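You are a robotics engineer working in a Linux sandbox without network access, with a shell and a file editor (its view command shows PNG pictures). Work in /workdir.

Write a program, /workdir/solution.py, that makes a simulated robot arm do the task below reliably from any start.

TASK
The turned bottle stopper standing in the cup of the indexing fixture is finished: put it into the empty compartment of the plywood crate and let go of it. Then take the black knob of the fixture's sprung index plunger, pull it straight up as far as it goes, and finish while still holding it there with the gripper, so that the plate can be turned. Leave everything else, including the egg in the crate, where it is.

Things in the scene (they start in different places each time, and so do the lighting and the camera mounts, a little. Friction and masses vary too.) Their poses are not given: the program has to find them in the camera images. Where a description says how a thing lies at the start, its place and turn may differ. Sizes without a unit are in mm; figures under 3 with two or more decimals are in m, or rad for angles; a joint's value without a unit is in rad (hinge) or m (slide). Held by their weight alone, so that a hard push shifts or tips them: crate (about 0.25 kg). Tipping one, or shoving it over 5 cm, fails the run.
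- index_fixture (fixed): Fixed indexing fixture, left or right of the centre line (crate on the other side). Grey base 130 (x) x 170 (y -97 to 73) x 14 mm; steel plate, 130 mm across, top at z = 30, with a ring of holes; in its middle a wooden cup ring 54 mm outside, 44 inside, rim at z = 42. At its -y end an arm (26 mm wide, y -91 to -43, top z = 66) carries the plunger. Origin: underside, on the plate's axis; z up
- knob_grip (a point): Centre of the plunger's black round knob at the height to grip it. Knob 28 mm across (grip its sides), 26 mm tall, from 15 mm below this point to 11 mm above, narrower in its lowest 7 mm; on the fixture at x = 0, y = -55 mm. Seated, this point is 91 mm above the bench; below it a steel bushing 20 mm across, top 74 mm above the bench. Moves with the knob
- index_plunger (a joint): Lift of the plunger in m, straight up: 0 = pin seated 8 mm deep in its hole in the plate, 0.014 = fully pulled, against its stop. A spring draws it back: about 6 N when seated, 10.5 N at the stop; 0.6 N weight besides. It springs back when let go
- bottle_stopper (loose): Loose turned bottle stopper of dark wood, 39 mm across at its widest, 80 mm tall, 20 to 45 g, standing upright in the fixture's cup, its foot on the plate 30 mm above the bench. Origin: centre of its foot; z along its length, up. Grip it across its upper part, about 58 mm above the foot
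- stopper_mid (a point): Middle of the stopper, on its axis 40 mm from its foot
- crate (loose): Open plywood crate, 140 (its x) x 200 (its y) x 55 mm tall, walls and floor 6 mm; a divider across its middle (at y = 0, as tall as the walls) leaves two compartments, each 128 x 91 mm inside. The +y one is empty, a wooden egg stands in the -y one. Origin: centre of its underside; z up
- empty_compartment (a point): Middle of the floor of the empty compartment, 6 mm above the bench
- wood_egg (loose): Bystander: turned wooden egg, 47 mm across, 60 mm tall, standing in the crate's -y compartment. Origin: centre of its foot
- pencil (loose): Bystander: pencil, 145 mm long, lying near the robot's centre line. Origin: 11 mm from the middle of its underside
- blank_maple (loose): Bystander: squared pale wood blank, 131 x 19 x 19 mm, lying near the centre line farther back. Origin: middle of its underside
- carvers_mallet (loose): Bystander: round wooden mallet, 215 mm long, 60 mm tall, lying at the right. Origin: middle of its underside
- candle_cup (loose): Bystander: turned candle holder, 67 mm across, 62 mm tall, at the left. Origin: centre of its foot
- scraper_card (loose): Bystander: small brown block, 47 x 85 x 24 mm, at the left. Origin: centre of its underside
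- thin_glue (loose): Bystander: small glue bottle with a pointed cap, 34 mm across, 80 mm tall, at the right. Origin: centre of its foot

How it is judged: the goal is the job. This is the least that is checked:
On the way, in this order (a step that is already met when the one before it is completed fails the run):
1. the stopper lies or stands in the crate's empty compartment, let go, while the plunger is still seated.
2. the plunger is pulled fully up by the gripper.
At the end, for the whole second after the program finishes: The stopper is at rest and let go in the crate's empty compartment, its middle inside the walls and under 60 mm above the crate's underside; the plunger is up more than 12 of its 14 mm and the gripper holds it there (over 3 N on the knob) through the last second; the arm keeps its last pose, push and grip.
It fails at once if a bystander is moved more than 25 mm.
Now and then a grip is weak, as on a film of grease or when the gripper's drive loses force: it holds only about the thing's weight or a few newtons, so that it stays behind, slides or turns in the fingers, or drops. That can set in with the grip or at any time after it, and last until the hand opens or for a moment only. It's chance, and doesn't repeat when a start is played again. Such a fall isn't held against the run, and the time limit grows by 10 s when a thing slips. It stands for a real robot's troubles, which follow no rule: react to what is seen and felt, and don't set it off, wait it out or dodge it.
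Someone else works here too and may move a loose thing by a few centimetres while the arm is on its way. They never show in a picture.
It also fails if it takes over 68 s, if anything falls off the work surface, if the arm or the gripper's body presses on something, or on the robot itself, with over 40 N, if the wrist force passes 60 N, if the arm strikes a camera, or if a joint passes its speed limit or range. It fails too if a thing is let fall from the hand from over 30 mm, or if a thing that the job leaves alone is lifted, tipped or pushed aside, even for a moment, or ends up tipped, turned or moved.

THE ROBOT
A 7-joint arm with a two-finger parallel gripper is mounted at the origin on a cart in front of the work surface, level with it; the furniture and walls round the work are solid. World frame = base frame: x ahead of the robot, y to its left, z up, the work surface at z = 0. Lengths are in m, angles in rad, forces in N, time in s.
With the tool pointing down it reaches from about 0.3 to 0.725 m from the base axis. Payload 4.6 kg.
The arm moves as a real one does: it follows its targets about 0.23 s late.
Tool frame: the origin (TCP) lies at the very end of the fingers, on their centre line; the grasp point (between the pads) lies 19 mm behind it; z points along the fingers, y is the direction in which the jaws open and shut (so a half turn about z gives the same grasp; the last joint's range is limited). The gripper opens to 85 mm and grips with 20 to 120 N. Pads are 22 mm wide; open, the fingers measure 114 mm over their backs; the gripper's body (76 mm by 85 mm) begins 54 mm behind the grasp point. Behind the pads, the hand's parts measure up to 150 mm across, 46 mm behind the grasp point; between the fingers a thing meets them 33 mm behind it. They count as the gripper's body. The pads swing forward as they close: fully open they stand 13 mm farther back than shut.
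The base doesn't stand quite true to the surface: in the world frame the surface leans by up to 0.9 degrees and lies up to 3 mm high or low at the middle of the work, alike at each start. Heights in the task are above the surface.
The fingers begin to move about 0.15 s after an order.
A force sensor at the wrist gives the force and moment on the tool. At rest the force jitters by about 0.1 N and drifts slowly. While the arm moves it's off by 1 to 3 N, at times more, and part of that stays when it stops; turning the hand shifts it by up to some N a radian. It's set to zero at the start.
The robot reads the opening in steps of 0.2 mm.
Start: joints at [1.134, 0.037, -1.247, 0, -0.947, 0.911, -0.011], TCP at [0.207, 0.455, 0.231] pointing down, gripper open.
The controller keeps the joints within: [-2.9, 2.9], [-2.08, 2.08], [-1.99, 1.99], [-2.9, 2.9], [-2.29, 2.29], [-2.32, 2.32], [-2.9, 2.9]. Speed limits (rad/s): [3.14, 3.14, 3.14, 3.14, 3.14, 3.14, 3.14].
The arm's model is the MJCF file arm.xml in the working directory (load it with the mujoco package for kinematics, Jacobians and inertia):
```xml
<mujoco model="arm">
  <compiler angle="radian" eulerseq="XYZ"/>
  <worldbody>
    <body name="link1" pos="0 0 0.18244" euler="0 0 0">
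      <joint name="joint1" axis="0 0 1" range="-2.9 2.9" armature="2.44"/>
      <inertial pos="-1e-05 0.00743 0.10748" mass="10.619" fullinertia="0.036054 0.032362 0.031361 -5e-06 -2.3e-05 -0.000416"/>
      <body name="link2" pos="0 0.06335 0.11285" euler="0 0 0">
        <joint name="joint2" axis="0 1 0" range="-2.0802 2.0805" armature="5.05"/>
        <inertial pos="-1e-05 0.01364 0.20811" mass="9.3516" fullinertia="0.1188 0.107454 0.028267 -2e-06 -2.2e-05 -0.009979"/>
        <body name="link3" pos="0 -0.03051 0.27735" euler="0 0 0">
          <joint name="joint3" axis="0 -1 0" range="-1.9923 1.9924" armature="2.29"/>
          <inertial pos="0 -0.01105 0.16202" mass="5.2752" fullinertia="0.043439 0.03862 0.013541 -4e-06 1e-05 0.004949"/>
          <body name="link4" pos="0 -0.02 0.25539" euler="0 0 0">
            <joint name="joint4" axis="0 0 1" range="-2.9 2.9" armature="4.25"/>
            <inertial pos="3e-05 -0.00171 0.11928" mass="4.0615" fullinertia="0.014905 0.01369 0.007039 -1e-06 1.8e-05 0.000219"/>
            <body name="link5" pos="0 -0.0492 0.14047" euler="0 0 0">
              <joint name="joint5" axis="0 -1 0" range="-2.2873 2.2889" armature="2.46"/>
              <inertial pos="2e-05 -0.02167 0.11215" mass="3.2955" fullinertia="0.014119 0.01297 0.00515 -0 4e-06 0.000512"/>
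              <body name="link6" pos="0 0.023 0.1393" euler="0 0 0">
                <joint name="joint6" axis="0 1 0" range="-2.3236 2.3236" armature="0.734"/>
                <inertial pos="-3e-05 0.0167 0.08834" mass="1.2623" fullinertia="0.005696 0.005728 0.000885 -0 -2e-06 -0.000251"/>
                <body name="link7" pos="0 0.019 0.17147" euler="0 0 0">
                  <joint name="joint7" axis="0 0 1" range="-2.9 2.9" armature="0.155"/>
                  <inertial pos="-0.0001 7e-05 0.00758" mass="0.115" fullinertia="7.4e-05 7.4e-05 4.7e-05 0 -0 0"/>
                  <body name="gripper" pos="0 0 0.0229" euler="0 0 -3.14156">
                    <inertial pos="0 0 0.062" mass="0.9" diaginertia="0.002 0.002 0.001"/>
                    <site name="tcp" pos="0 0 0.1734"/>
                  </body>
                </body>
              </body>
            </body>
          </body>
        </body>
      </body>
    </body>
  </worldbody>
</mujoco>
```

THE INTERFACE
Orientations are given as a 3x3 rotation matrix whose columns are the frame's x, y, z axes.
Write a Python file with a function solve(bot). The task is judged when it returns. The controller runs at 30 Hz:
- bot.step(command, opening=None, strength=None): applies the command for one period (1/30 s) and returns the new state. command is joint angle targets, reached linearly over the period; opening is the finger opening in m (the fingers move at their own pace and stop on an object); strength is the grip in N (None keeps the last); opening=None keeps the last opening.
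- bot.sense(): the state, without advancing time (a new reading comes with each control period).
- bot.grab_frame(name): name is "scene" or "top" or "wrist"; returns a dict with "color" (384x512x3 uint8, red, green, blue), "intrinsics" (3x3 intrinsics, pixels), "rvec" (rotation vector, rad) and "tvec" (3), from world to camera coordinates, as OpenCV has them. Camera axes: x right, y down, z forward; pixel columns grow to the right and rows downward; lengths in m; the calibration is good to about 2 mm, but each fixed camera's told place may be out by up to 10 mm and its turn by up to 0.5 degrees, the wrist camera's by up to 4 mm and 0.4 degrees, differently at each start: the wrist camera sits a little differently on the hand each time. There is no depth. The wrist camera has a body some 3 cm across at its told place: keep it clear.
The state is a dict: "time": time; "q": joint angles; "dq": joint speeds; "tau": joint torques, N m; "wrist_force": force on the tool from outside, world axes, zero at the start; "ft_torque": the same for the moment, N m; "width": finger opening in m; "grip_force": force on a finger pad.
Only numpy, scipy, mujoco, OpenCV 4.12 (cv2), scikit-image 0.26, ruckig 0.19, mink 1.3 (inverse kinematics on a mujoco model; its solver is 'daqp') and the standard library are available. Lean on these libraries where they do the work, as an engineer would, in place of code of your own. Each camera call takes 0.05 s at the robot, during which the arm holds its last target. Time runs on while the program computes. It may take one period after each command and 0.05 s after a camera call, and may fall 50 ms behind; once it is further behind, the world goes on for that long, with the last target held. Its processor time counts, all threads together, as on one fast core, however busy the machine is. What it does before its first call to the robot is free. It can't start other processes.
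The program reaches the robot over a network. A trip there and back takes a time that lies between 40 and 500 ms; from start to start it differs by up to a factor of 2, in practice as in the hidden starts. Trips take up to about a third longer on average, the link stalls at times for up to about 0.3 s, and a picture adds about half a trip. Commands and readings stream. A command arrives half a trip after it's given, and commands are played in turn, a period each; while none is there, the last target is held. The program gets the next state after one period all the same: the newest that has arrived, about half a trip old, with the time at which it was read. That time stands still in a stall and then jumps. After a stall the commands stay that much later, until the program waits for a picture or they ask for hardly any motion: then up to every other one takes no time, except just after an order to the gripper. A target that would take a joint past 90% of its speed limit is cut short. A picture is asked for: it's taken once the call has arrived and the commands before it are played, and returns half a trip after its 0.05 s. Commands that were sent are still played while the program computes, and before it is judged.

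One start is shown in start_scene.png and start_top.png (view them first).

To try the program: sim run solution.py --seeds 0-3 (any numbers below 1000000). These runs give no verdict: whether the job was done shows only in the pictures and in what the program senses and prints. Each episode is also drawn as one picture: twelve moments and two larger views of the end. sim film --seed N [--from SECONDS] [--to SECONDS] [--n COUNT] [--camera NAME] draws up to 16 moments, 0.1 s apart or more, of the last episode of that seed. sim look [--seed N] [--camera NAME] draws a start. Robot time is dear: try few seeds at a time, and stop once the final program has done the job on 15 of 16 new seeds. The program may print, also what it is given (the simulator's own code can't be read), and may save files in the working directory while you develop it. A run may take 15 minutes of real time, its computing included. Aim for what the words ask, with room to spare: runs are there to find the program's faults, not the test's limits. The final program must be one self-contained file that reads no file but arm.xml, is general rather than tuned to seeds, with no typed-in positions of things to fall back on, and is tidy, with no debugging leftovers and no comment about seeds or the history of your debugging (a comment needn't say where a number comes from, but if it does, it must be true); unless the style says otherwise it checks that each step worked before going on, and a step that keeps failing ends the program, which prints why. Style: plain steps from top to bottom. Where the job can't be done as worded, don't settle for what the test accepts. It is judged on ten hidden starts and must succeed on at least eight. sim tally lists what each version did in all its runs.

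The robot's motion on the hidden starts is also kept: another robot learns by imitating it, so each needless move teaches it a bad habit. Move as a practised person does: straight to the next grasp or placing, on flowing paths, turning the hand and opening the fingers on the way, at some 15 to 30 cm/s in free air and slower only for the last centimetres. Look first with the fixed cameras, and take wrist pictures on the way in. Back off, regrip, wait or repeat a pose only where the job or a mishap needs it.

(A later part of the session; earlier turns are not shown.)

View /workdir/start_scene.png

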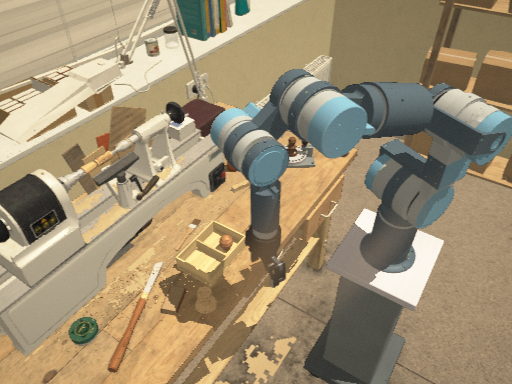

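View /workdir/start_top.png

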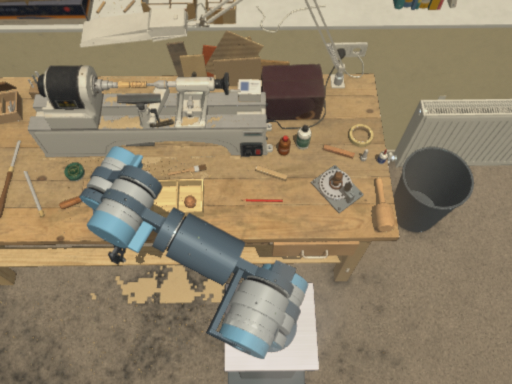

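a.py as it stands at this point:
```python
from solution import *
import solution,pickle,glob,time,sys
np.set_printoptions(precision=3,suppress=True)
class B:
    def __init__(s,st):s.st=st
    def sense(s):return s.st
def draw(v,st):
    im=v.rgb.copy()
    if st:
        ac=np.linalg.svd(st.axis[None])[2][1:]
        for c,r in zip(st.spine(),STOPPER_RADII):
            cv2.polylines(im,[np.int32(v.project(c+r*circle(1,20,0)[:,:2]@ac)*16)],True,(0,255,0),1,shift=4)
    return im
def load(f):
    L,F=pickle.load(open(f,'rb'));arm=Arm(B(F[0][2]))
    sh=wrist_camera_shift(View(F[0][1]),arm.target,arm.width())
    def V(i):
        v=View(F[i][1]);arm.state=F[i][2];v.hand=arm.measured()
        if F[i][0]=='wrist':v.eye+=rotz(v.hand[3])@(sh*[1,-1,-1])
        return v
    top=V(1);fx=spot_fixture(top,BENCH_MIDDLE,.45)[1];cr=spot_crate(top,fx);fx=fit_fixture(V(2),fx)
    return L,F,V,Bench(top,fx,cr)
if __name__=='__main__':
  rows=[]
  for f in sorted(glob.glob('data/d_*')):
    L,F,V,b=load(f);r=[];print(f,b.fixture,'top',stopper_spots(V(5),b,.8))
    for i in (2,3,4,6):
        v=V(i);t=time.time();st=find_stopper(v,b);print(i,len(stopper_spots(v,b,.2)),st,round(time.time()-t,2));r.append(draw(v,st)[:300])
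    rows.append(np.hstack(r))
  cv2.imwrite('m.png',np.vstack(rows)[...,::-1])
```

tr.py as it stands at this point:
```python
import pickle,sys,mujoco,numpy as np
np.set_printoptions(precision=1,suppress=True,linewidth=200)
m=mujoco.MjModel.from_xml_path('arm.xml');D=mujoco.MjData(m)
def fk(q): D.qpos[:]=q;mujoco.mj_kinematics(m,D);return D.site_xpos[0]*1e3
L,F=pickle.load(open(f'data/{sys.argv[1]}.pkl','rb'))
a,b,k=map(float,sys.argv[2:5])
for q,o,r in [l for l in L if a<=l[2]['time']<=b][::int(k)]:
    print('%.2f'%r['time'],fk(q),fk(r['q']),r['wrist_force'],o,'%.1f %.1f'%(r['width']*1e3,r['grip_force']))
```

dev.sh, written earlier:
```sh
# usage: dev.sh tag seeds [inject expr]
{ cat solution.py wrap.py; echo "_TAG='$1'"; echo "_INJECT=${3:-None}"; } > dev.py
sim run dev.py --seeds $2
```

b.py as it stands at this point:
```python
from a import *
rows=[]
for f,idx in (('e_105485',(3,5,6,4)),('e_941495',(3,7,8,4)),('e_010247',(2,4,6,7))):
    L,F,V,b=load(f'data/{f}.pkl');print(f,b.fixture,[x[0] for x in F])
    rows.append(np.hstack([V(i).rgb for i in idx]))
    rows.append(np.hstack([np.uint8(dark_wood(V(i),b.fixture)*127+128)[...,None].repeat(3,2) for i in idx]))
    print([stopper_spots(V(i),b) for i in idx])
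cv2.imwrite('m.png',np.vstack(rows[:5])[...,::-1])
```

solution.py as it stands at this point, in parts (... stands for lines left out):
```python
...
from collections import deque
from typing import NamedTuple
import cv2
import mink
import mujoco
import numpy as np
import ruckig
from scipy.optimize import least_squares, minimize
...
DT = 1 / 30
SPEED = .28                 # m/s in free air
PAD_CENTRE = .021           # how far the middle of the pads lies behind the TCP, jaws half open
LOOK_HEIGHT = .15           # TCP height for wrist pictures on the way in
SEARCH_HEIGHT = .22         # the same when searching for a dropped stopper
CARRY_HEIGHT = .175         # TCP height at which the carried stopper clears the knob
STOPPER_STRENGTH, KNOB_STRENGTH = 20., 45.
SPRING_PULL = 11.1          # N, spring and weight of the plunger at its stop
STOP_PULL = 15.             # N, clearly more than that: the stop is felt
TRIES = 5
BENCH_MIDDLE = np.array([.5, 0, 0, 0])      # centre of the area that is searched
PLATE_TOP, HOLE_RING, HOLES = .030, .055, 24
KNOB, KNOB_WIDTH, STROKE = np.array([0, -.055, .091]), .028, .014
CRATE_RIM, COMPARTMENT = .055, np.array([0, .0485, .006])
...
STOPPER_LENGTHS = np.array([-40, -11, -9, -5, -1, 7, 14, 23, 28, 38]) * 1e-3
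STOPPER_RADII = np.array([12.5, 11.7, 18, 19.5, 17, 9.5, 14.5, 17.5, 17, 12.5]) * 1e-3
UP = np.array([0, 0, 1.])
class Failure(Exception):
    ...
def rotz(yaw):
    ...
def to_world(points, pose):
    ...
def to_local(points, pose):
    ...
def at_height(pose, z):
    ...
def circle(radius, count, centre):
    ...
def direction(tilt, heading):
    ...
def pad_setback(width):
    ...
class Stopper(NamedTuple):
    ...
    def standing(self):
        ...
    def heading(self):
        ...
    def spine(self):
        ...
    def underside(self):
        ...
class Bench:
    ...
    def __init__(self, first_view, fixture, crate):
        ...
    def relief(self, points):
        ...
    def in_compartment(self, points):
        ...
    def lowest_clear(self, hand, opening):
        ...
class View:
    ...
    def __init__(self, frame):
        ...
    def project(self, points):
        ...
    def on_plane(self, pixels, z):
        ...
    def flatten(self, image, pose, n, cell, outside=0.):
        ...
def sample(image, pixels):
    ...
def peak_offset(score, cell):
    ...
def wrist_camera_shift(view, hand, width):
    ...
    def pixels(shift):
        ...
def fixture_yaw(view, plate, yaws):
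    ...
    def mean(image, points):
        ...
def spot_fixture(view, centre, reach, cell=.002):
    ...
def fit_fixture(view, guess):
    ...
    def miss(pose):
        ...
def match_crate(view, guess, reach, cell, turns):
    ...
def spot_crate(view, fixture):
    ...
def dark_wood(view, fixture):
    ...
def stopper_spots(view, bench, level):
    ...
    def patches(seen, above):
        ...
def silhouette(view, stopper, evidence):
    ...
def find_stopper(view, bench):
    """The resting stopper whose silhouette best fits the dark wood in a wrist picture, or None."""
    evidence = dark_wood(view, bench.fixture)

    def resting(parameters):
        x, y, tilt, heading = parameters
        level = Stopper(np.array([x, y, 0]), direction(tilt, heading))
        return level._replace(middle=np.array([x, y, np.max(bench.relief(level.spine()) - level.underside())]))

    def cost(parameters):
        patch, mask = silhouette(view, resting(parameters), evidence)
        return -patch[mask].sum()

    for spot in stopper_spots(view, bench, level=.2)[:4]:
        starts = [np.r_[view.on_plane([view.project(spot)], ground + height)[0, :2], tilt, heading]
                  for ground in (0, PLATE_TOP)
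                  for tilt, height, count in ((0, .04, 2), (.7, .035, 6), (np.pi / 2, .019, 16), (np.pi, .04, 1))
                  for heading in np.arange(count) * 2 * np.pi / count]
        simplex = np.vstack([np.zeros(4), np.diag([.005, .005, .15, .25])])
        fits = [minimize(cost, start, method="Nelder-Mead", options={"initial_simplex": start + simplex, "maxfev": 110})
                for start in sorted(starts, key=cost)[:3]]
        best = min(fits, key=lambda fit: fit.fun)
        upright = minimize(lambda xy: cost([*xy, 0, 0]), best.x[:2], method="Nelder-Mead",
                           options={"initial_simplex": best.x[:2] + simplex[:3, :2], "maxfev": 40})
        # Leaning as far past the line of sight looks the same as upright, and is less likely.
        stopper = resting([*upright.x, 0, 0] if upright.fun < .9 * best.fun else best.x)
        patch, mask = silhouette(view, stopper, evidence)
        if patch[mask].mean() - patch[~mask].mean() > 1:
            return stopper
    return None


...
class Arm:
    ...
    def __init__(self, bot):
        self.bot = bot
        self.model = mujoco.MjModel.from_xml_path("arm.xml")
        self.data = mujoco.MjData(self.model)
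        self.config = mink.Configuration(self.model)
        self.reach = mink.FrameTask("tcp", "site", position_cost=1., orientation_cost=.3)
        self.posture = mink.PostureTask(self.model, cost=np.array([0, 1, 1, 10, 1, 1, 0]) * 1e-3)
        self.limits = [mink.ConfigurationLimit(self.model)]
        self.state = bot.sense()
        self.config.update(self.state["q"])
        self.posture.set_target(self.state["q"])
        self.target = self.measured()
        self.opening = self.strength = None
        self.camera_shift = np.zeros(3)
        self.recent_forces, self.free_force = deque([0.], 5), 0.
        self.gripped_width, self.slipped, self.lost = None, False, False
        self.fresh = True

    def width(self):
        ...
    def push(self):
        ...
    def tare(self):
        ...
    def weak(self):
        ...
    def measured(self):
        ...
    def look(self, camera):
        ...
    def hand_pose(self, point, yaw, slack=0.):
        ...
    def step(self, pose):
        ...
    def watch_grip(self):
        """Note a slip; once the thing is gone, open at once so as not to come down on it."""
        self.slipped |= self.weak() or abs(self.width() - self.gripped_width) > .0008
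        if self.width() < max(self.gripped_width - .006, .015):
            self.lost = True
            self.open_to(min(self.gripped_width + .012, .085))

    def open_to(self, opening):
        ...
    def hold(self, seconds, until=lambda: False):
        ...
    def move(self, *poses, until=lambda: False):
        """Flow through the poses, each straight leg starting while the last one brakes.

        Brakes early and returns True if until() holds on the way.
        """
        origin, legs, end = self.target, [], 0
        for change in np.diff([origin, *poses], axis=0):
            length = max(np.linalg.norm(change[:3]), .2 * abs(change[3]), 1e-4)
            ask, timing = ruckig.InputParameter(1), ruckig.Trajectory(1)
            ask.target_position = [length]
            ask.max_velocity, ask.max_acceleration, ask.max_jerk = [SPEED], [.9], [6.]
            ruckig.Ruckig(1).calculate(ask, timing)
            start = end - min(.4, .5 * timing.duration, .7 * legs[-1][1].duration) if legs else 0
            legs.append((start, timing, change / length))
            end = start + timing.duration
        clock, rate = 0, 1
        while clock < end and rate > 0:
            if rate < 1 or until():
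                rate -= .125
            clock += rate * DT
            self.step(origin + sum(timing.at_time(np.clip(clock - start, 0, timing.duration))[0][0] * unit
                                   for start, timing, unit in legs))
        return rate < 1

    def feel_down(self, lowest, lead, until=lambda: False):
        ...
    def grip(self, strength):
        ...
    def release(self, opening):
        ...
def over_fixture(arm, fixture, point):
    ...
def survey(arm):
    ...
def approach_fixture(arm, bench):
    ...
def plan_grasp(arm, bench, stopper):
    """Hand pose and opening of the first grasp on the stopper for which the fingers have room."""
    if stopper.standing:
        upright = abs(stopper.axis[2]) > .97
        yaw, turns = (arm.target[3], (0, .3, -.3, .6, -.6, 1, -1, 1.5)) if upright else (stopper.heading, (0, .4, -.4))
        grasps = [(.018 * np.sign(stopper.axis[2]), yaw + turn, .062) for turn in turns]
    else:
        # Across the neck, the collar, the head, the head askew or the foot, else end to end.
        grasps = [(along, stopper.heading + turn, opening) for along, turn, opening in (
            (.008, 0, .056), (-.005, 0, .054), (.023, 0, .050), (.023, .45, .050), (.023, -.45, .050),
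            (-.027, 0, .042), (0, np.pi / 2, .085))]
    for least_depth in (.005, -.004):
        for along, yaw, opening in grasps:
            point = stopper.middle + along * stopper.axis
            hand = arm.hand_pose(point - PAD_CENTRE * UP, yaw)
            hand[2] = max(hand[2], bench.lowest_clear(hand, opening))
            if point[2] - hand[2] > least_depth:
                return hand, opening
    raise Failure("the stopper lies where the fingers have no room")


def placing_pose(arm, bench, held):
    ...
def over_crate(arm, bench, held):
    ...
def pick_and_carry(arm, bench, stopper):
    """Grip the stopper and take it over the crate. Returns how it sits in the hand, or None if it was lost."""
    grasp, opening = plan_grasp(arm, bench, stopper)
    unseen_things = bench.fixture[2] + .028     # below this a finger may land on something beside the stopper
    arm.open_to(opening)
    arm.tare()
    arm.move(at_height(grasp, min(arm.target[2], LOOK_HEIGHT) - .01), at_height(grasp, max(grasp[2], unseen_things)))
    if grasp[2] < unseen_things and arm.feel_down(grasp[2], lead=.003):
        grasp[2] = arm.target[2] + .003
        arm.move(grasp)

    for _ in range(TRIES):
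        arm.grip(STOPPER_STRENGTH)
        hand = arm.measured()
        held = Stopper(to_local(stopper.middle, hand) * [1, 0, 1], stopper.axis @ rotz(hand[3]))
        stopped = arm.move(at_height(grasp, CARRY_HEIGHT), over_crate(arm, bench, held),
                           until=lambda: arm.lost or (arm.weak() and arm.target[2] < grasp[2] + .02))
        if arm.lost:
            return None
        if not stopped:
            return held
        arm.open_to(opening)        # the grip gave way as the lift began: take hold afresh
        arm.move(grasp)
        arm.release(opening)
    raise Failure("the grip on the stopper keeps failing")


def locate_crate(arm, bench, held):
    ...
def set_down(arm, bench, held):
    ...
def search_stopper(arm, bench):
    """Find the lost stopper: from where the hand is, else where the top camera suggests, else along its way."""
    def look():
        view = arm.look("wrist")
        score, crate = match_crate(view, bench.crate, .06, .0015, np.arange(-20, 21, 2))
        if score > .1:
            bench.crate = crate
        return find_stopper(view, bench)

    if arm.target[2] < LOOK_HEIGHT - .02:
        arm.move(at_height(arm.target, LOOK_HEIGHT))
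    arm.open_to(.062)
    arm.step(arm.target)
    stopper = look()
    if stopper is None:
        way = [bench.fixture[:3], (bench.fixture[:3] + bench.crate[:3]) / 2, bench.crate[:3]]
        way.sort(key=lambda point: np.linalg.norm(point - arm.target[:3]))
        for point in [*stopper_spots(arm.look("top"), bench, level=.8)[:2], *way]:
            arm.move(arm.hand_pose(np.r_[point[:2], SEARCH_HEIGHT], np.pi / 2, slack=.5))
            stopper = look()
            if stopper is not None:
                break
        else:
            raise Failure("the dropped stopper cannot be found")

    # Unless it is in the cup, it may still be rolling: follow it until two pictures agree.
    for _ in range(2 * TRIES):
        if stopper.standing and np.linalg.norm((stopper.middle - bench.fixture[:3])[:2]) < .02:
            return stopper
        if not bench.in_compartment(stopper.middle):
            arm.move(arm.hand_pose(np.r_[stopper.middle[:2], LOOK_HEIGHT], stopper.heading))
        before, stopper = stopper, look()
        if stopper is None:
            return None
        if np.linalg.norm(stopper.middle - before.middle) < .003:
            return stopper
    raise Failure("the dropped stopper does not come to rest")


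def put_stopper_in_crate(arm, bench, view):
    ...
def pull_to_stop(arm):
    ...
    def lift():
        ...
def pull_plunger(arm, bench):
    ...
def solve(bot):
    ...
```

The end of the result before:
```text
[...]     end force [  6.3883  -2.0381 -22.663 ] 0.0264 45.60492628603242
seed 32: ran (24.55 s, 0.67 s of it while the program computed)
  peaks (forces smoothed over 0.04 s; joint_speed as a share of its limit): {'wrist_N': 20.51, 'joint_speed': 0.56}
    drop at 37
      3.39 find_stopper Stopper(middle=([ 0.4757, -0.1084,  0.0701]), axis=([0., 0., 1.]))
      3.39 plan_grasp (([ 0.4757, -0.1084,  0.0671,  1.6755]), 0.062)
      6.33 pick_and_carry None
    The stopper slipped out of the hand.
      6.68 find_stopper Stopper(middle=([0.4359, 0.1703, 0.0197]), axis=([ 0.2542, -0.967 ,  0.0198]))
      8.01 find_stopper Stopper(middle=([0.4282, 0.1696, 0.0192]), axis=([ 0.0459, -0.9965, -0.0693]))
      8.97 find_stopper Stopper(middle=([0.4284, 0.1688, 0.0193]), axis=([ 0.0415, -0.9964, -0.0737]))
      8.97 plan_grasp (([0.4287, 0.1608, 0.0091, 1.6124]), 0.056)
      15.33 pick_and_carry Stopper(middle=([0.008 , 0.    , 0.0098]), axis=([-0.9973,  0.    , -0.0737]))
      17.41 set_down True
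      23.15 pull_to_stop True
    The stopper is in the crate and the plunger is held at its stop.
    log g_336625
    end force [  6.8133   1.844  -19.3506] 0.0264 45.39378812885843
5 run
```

```bash
cd /workdir; cat > b.py <<'E'
from a import *
rows=[]
for f,idx in (('g_328968',(3,5,6,7)),('g_167557',(3,5,6,7)),('g_167557',(8,9,10,11))):
    L,F,V,b=load(f'data/{f}.pkl');print(f,b.fixture,[x[0] for x in F])
    rows.append(np.hstack([V(i).rgb for i in idx]))
    rows.append(np.hstack([np.uint8(dark_wood(V(i),b.fixture)*127+128)[...,None].repeat(3,2) for i in idx]))
    print([stopper_spots(V(i),b,.2) for i in idx])
cv2.imwrite('m.png',np.vstack(rows[:5])[...,::-1])
E
python b.py; python tr.py g_328968 11 13.5 3
```

View /workdir/m.png

```text
g_328968 [ 0.471 -0.176  0.    -0.622] ['wrist', 'top', 'wrist', 'wrist', 'top', 'wrist', 'wrist', 'wrist', 'wrist']
[[array([ 0.456, -0.212,  0.025])], [array([ 0.472, -0.207,  0.025])], [array([ 0.476, -0.205,  0.025])], [array([ 0.476, -0.201,  0.025])]]
g_167557 [ 0.55   0.163 -0.001 -0.367] ['wrist', 'top', 'wrist', 'wrist', 'top', 'wrist', 'wrist', 'wrist', 'wrist', 'wrist', 'wrist', 'wrist']
[[], [], [], [array([0.569, 0.155, 0.025])]]
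g_167557 [ 0.55   0.163 -0.001 -0.367] ['wrist', 'top', 'wrist', 'wrist', 'top', 'wrist', 'wrist', 'wrist', 'wrist', 'wrist', 'wrist', 'wrist']
[[array([0.577, 0.16 , 0.025])], [array([0.561, 0.161, 0.025])], [array([0.556, 0.163, 0.025])], [array([0.623, 0.22 , 0.025])]]
11.01 [ 472.6 -176.2   68.9] [ 473.  -176.3   69.4] [-2.5  1.8 15.3] 0.0 36.1 18.9
11.11 [ 472.6 -176.2   69.9] [ 473.  -176.3   69.4] [-2.5  1.7 15.1] 0.028135 36.1 18.9
11.21 [ 472.6 -176.2   76.8] [ 473.  -176.3   69.3] [-0.1  1.3  0.7] 0.028135 36.5 11.0
11.31 [ 472.6 -176.2   90. ] [ 473.1 -176.4   69.5] [ 0.2  0.8 -0.6] 0.028135 36.0 20.0
11.40 [ 472.6 -176.2  100.5] [ 472.6 -176.2   72.7] [-0.4  1.6 -0.8] 0.028135 36.0 20.0
11.51 [ 472.6 -176.2  103.4] [ 472.6 -176.2   82. ] [-0.7  1.2 -0.4] 0.028135 36.0 20.0
11.61 [ 472.6 -176.2  102.4] [ 473.  -176.3   91.4] [-0.5  0.7  0.1] 0.062 36.0 20.0
11.71 [ 472.6 -176.2   95.7] [ 473.1 -176.3   97.5] [0.1 1.1 0.1] 0.062 36.0 20.0
11.80 [ 472.6 -176.2   83.9] [ 473.  -176.3   99.6] [0.1 0.8 0.4] 0.062 45.5 0.0
11.90 [ 472.6 -176.2   72.8] [ 472.6 -176.2   98.3] [-0.4  1.   0.8] 0.062 60.2 0.0
12.01 [ 472.6 -176.2   67.8] [ 472.8 -176.3   90.6] [ 0.4  1.8 -0.2] 0.062 62.0 0.0
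12.11 [ 472.6 -176.2   67.4] [ 472.6 -176.2   81.5] [ 0.   1.  -0.2] 0.062 62.0 0.0
12.20 [ 472.6 -176.2   67.8] [ 472.4 -176.2   75. ] [-0.5  0.7  0. ] 0.0 62.0 0.0
12.31 [ 472.6 -176.2   68.3] [ 472.5 -176.2   70.8] [-0.1  1.  -0.1] 0.0 62.0 0.0
12.40 [ 472.6 -176.2   68.9] [ 472.6 -176.2   69.4] [-0.2  1.  -0.2] 0.0 52.5 0.0
12.51 [ 472.6 -176.2   68.9] [ 472.7 -176.2   68.9] [-0.4  2.1  6.9] 0.0 36.5 14.0
12.61 [ 472.6 -176.2   68.9] [ 472.8 -176.3   68.9] [-1.1  1.9  9.3] 0.028135 36.1 19.7
12.70 [ 472.6 -176.2   71.3] [ 472.8 -176.3   68.9] [-1.2  1.9  9. ] 0.028135 36.1 19.7
12.81 [ 472.6 -176.2   81. ] [ 472.8 -176.3   68.9] [-1.2  2.   9. ] 0.028135 36.1 19.7
12.91 [ 472.6 -176.2   99.6] [ 472.9 -176.3   69.9] [ 0.   0.9 -0.5] 0.028135 36.0 20.0
13.01 [ 472.6 -176.2  123.6] [ 472.5 -176.2   76.2] [-1.   0.6 -0.1] 0.028135 36.0 19.1
13.10 [ 472.6 -175.7  147.3] [ 472.7 -176.3   88.1] [-0.   1.2  0.8] 0.028135 33.0 18.0
13.20 [ 472.6 -170.8  163.9] [ 473.3 -176.5  106.6] [ 0.7  0.4 -1.2] 0.048135 28.2 0.0
13.28 [ 472.5 -163.3  170.1] [ 473.4 -176.5  121.9] [0.4 1.4 0.3] 0.048135 28.2 0.0
13.41 [ 472.5 -159.4  171.6] [ 473.5 -173.6  146.7] [0.3 0.6 1.1] 0.048135 29.5 0.0
```

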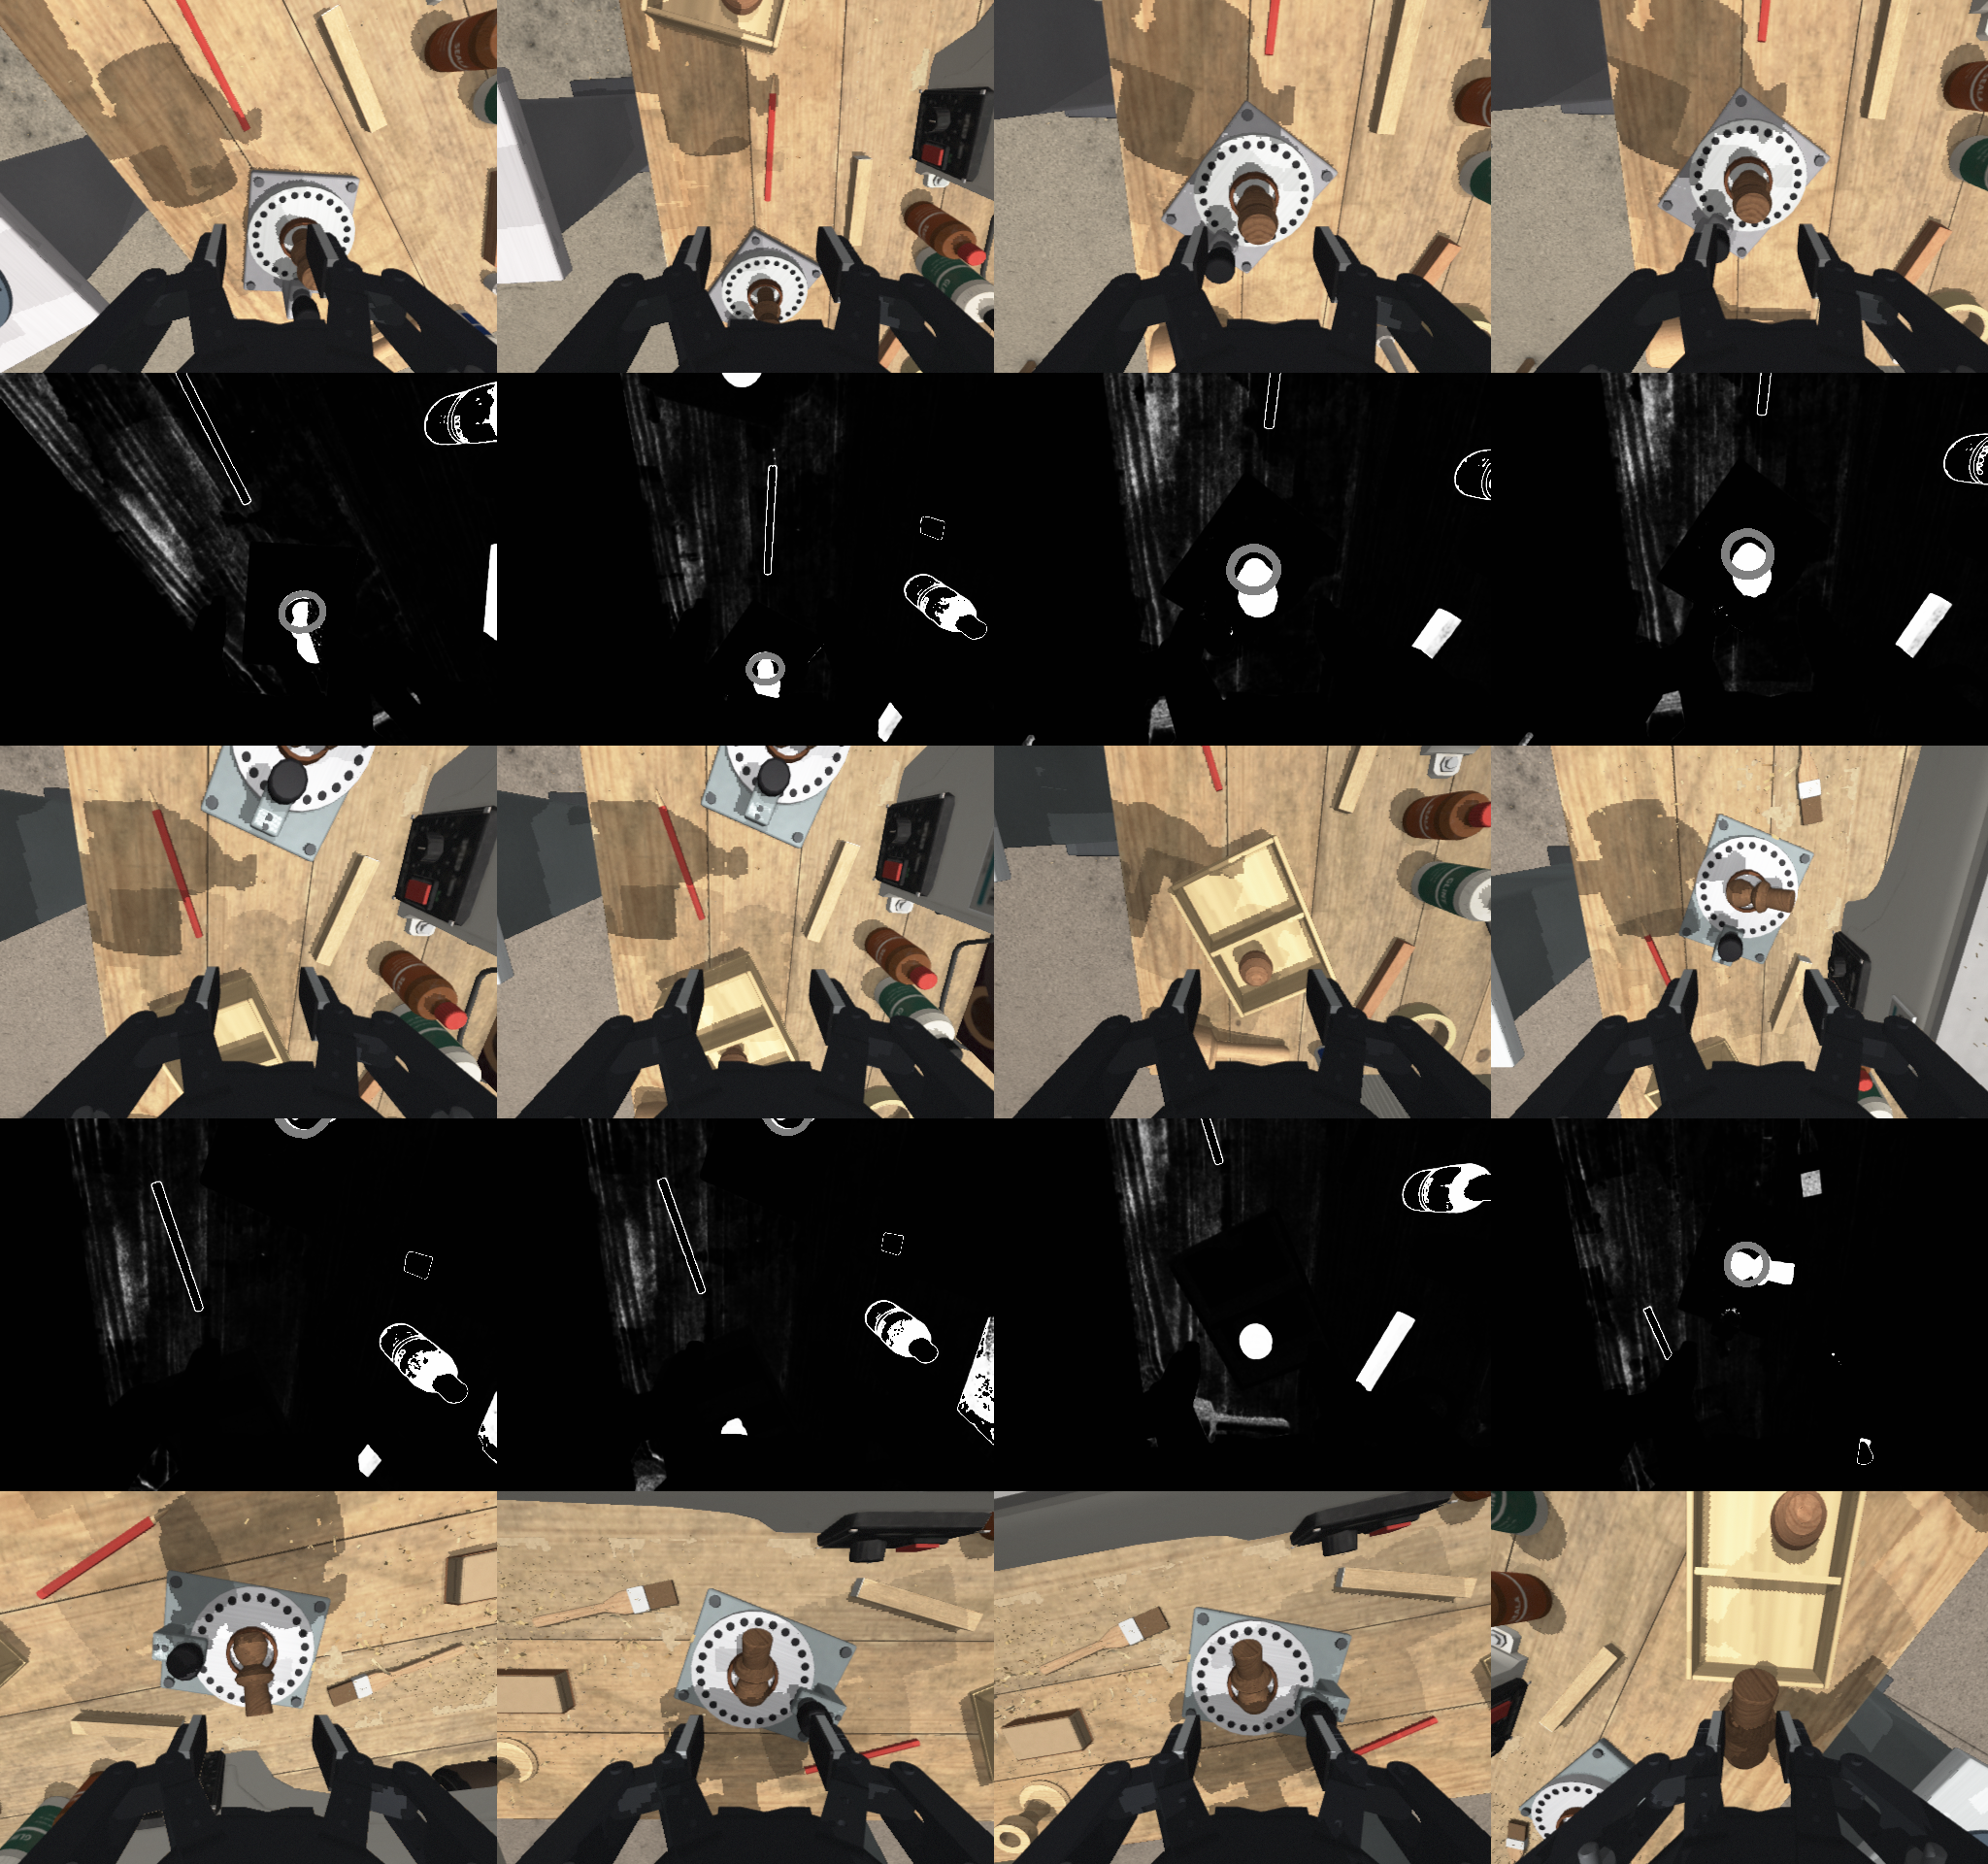

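```bash
cd /workdir; python - <<'E'
s=open('solution.py').read()
def rep(a,b,n=1):
    global s
    assert s.count(a)==n,(s.count(a),a)
    s=s.replace(a,b)
rep("rate -= .125","rate -= .25")
rep('''        stopped = arm.move(at_height(grasp, CARRY_HEIGHT), over_crate(arm, bench, held),
                           until=lambda: arm.lost or (arm.weak() and arm.target[2] < grasp[2] + .02))
''','''        way = at_height(grasp, CARRY_HEIGHT), over_crate(arm, bench, held)
        stopped = arm.move(*way, until=lambda: arm.lost or (arm.weak() and arm.target[2] < grasp[2] + .014))
        if stopped and not arm.lost and not arm.weak():     # the grip is firm again
            stopped = arm.move(*way, until=lambda: arm.lost)
''')
rep("        self.fresh = True\n","        self.lost_at, self.fresh = None, True\n")
rep("            self.lost = True\n","            self.lost, self.lost_at = True, self.measured()\n")
rep('''"""Find the lost stopper: from where the hand is, else''','''"""Find the lost stopper: where it left the hand, else''')
rep('''    if arm.target[2] < LOOK_HEIGHT - .02:
        arm.move(at_height(arm.target, LOOK_HEIGHT))
    arm.open_to(.062)
    arm.step(arm.target)
''','''    last_held = arm.lost_at if arm.lost else arm.target
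    arm.move(at_height(arm.target, max(arm.target[2], LOOK_HEIGHT)), at_height(last_held, LOOK_HEIGHT))
    arm.open_to(.062)
    arm.step(arm.target)
''')
rep("point - arm.target[:3]))","point - last_held[:3]))")
rep("LOOK_HEIGHT], stopper.heading))","LOOK_HEIGHT], stopper.heading, slack=.5))")
rep("arm.hand_pose(point - PAD_CENTRE * UP, yaw)","arm.hand_pose(point - PAD_CENTRE * UP, yaw, slack=.2)")
rep('''    for spot in stopper_spots(view, bench, level=.2)[:4]:''','''    found, best_contrast = None, 1
    for spot in stopper_spots(view, bench, level=.2)[:4]:''')
rep('''        if patch[mask].mean() - patch[~mask].mean() > 1:
            return stopper
    return None
''','''        contrast = patch[mask].mean() - patch[~mask].mean()
        if contrast > best_contrast:
            found, best_contrast = stopper, contrast
        if contrast > 1.3:
            break
    return found
''')
rep('''    def look():
        view''','''
    def look():
        view''')
s=s.replace('way."""\n\n    def look','way."""\n    def look')
open('solution.py','w').write(s)
E
bash dev.sh h 33-34 grease | grep -v -e drawn -e printed -e fit_fix -e match_cr;  bash dev.sh h 35-36 "mk([38,46])" | grep -v -e drawn -e printed -e fit_fix -e match_cr; bash dev.sh h 21-22 lowering | grep -v -e drawn -e printed -e fit_fix -e match_cr
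```

```text
seed 33: ran (20.54 s, 0.39 s of it while the program computed)
  peaks (forces smoothed over 0.04 s; joint_speed as a share of its limit): {'wrist_N': 22.1, 'joint_speed': 0.23}
      4.09 find_stopper Stopper(middle=([ 0.5529, -0.2855,  0.0695]), axis=([0., 0., 1.]))
      4.09 plan_grasp (([ 0.5529, -0.2855,  0.0665,  0.9425]), 0.062)
      6.50 pick_and_carry None
    The stopper slipped out of the hand.
      7.67 find_stopper Stopper(middle=([ 0.5529, -0.2854,  0.0695]), axis=([0., 0., 1.]))
      7.67 plan_grasp (([ 0.5529, -0.2854,  0.0665,  0.951 ]), 0.062)
      11.80 pick_and_carry Stopper(middle=([0.   , 0.   , 0.001]), axis=([0., 0., 1.]))
      13.91 set_down True
      19.15 pull_to_stop True
    The stopper is in the crate and the plunger is held at its stop.
    log h_045492
    end force [  7.2847  -1.8223 -21.1542] 0.0264 45.474776808405295
seed 34: ran (18.28 s, 0.41 s of it while the program computed)
  peaks (forces smoothed over 0.04 s; joint_speed as a share of its limit): {'wrist_N': 25.65, 'joint_speed': 0.27}
      2.89 find_stopper Stopper(middle=([0.5699, 0.1341, 0.0692]), axis=([0., 0., 1.]))
      2.89 plan_grasp (([0.5699, 0.1341, 0.0662, 1.5184]), 0.062)
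      5.53 pick_and_carry None
    The stopper slipped out of the hand.
      7.00 find_stopper Stopper(middle=([0.5701, 0.1347, 0.0692]), axis=([0., 0., 1.]))
      7.00 plan_grasp (([0.5701, 0.1347, 0.0662, 1.5266]), 0.062)
      10.72 pick_and_carry Stopper(middle=([-0.   ,  0.   ,  0.001]), axis=([0., 0., 1.]))
      12.65 set_down True
      16.92 pull_to_stop True
    The stopper is in the crate and the plunger is held at its stop.
    log h_989416
    end force [  8.1715  -1.8578 -24.4253] 0.0264 45.68941720761359
2 run
seed 35: ran (26.3 s, 0.53 s of it while the program computed)
  peaks (forces smoothed over 0.04 s; joint_speed as a share of its limit): {'wrist_N': 20.62, 'joint_speed': 0.43}
    drop at 38
      3.89 find_stopper Stopper(middle=([ 0.5535, -0.2122,  0.0696]), axis=([0., 0., 1.]))
      3.89 plan_grasp (([ 0.5535, -0.2122,  0.0666,  1.885 ]), 0.062)
      6.67 pick_and_carry None
    The stopper slipped out of the hand.
      7.84 find_stopper Stopper(middle=([ 0.5352, -0.069 ,  0.0187]), axis=([ 0.1458,  0.9871, -0.0663]))
      8.97 find_stopper Stopper(middle=([ 0.535 , -0.0675,  0.019 ]), axis=([ 0.1545,  0.9841, -0.0879]))
      8.97 plan_grasp (([ 0.5362, -0.0596,  0.0086,  1.4151]), 0.056)
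      15.27 pick_and_carry Stopper(middle=([-0.008 ,  0.    ,  0.0101]), axis=([ 0.9961,  0.    , -0.0879]))
      19.50 set_down True
      24.93 pull_to_stop True
    The stopper is in the crate and the plunger is held at its stop.
    log h_977964
    end force [  7.2373   0.9333 -19.2739] 0.0264 45.39546118117869
seed 36: ran (24.02 s, 0.66 s of it while the program computed)
  peaks (forces smoothed over 0.04 s; joint_speed as a share of its limit): {'wrist_N': 26.98, 'joint_speed': 0.42}
    drop at 38
      2.75 find_stopper Stopper(middle=([0.4519, 0.1328, 0.0701]), axis=([0., 0., 1.]))
      2.75 plan_grasp (([0.4519, 0.1328, 0.0671, 1.0472]), 0.062)
      5.58 pick_and_carry None
    The stopper slipped out of the hand.
      7.00 find_stopper Stopper(middle=([ 0.4582, -0.0313,  0.0406]), axis=([-0.0115,  0.5284,  0.8489]))
      8.14 find_stopper Stopper(middle=([ 0.4763, -0.0551,  0.0193]), axis=([-0.6899,  0.7215, -0.0585]))
      9.47 find_stopper Stopper(middle=([ 0.4757, -0.0557,  0.0193]), axis=([-0.6886,  0.7212, -0.0751]))
      9.47 plan_grasp (([ 0.4598, -0.0391,  0.0098,  1.8831]), 0.05)
      16.62 pick_and_carry Stopper(middle=([-0.0207, -0.    ,  0.0093]), axis=([ 0.8979,  0.4337, -0.0751]))
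      18.66 set_down True
      22.59 pull_to_stop True
    The stopper is in the crate and the plunger is held at its stop.
    log h_302043
    end force [  7.5358  -1.5694 -25.9338] 0.0264 45.78694647294469
2 run
seed 21: stopped at 7.57 s: the force at the wrist passed 60 N (7.57 s, 0.27 s of it while the program computed)
  peaks (forces smoothed over 0.04 s; joint_speed as a share of its limit): {'wrist_N': 61.32, 'joint_speed': 0.37}
    drop at 14
      2.88 find_stopper Stopper(middle=([0.5441, 0.1662, 0.0692]), axis=([0., 0., 1.]))
      2.88 plan_grasp (([0.5441, 0.1662, 0.0662, 0.576 ]), 0.062)
      6.20 pick_and_carry Stopper(middle=([-0.0004,  0.    ,  0.0009]), axis=([0., 0., 1.]))
    log h_010247
    end force [-3.1081  6.2876 50.0218] 0.032175 26.892246204370167
seed 22: stopped at 9.79 s: the force at the wrist passed 60 N (9.79 s, 0.28 s of it while the program computed)
  peaks (forces smoothed over 0.04 s; joint_speed as a share of its limit): {'wrist_N': 66.15, 'joint_speed': 0.32}
    drop at 15
      4.09 find_stopper Stopper(middle=([ 0.5248, -0.2846,  0.0697]), axis=([0., 0., 1.]))
      4.09 plan_grasp (([ 0.5248, -0.2846,  0.0667,  1.9373]), 0.062)
      8.39 pick_and_carry Stopper(middle=([0.0002, 0.    , 0.0011]), axis=([0., 0., 1.]))
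    log h_465628
    end force [ 0.1855 -0.9608  1.0462] 0.033 0.7735145805054344
2 run
```

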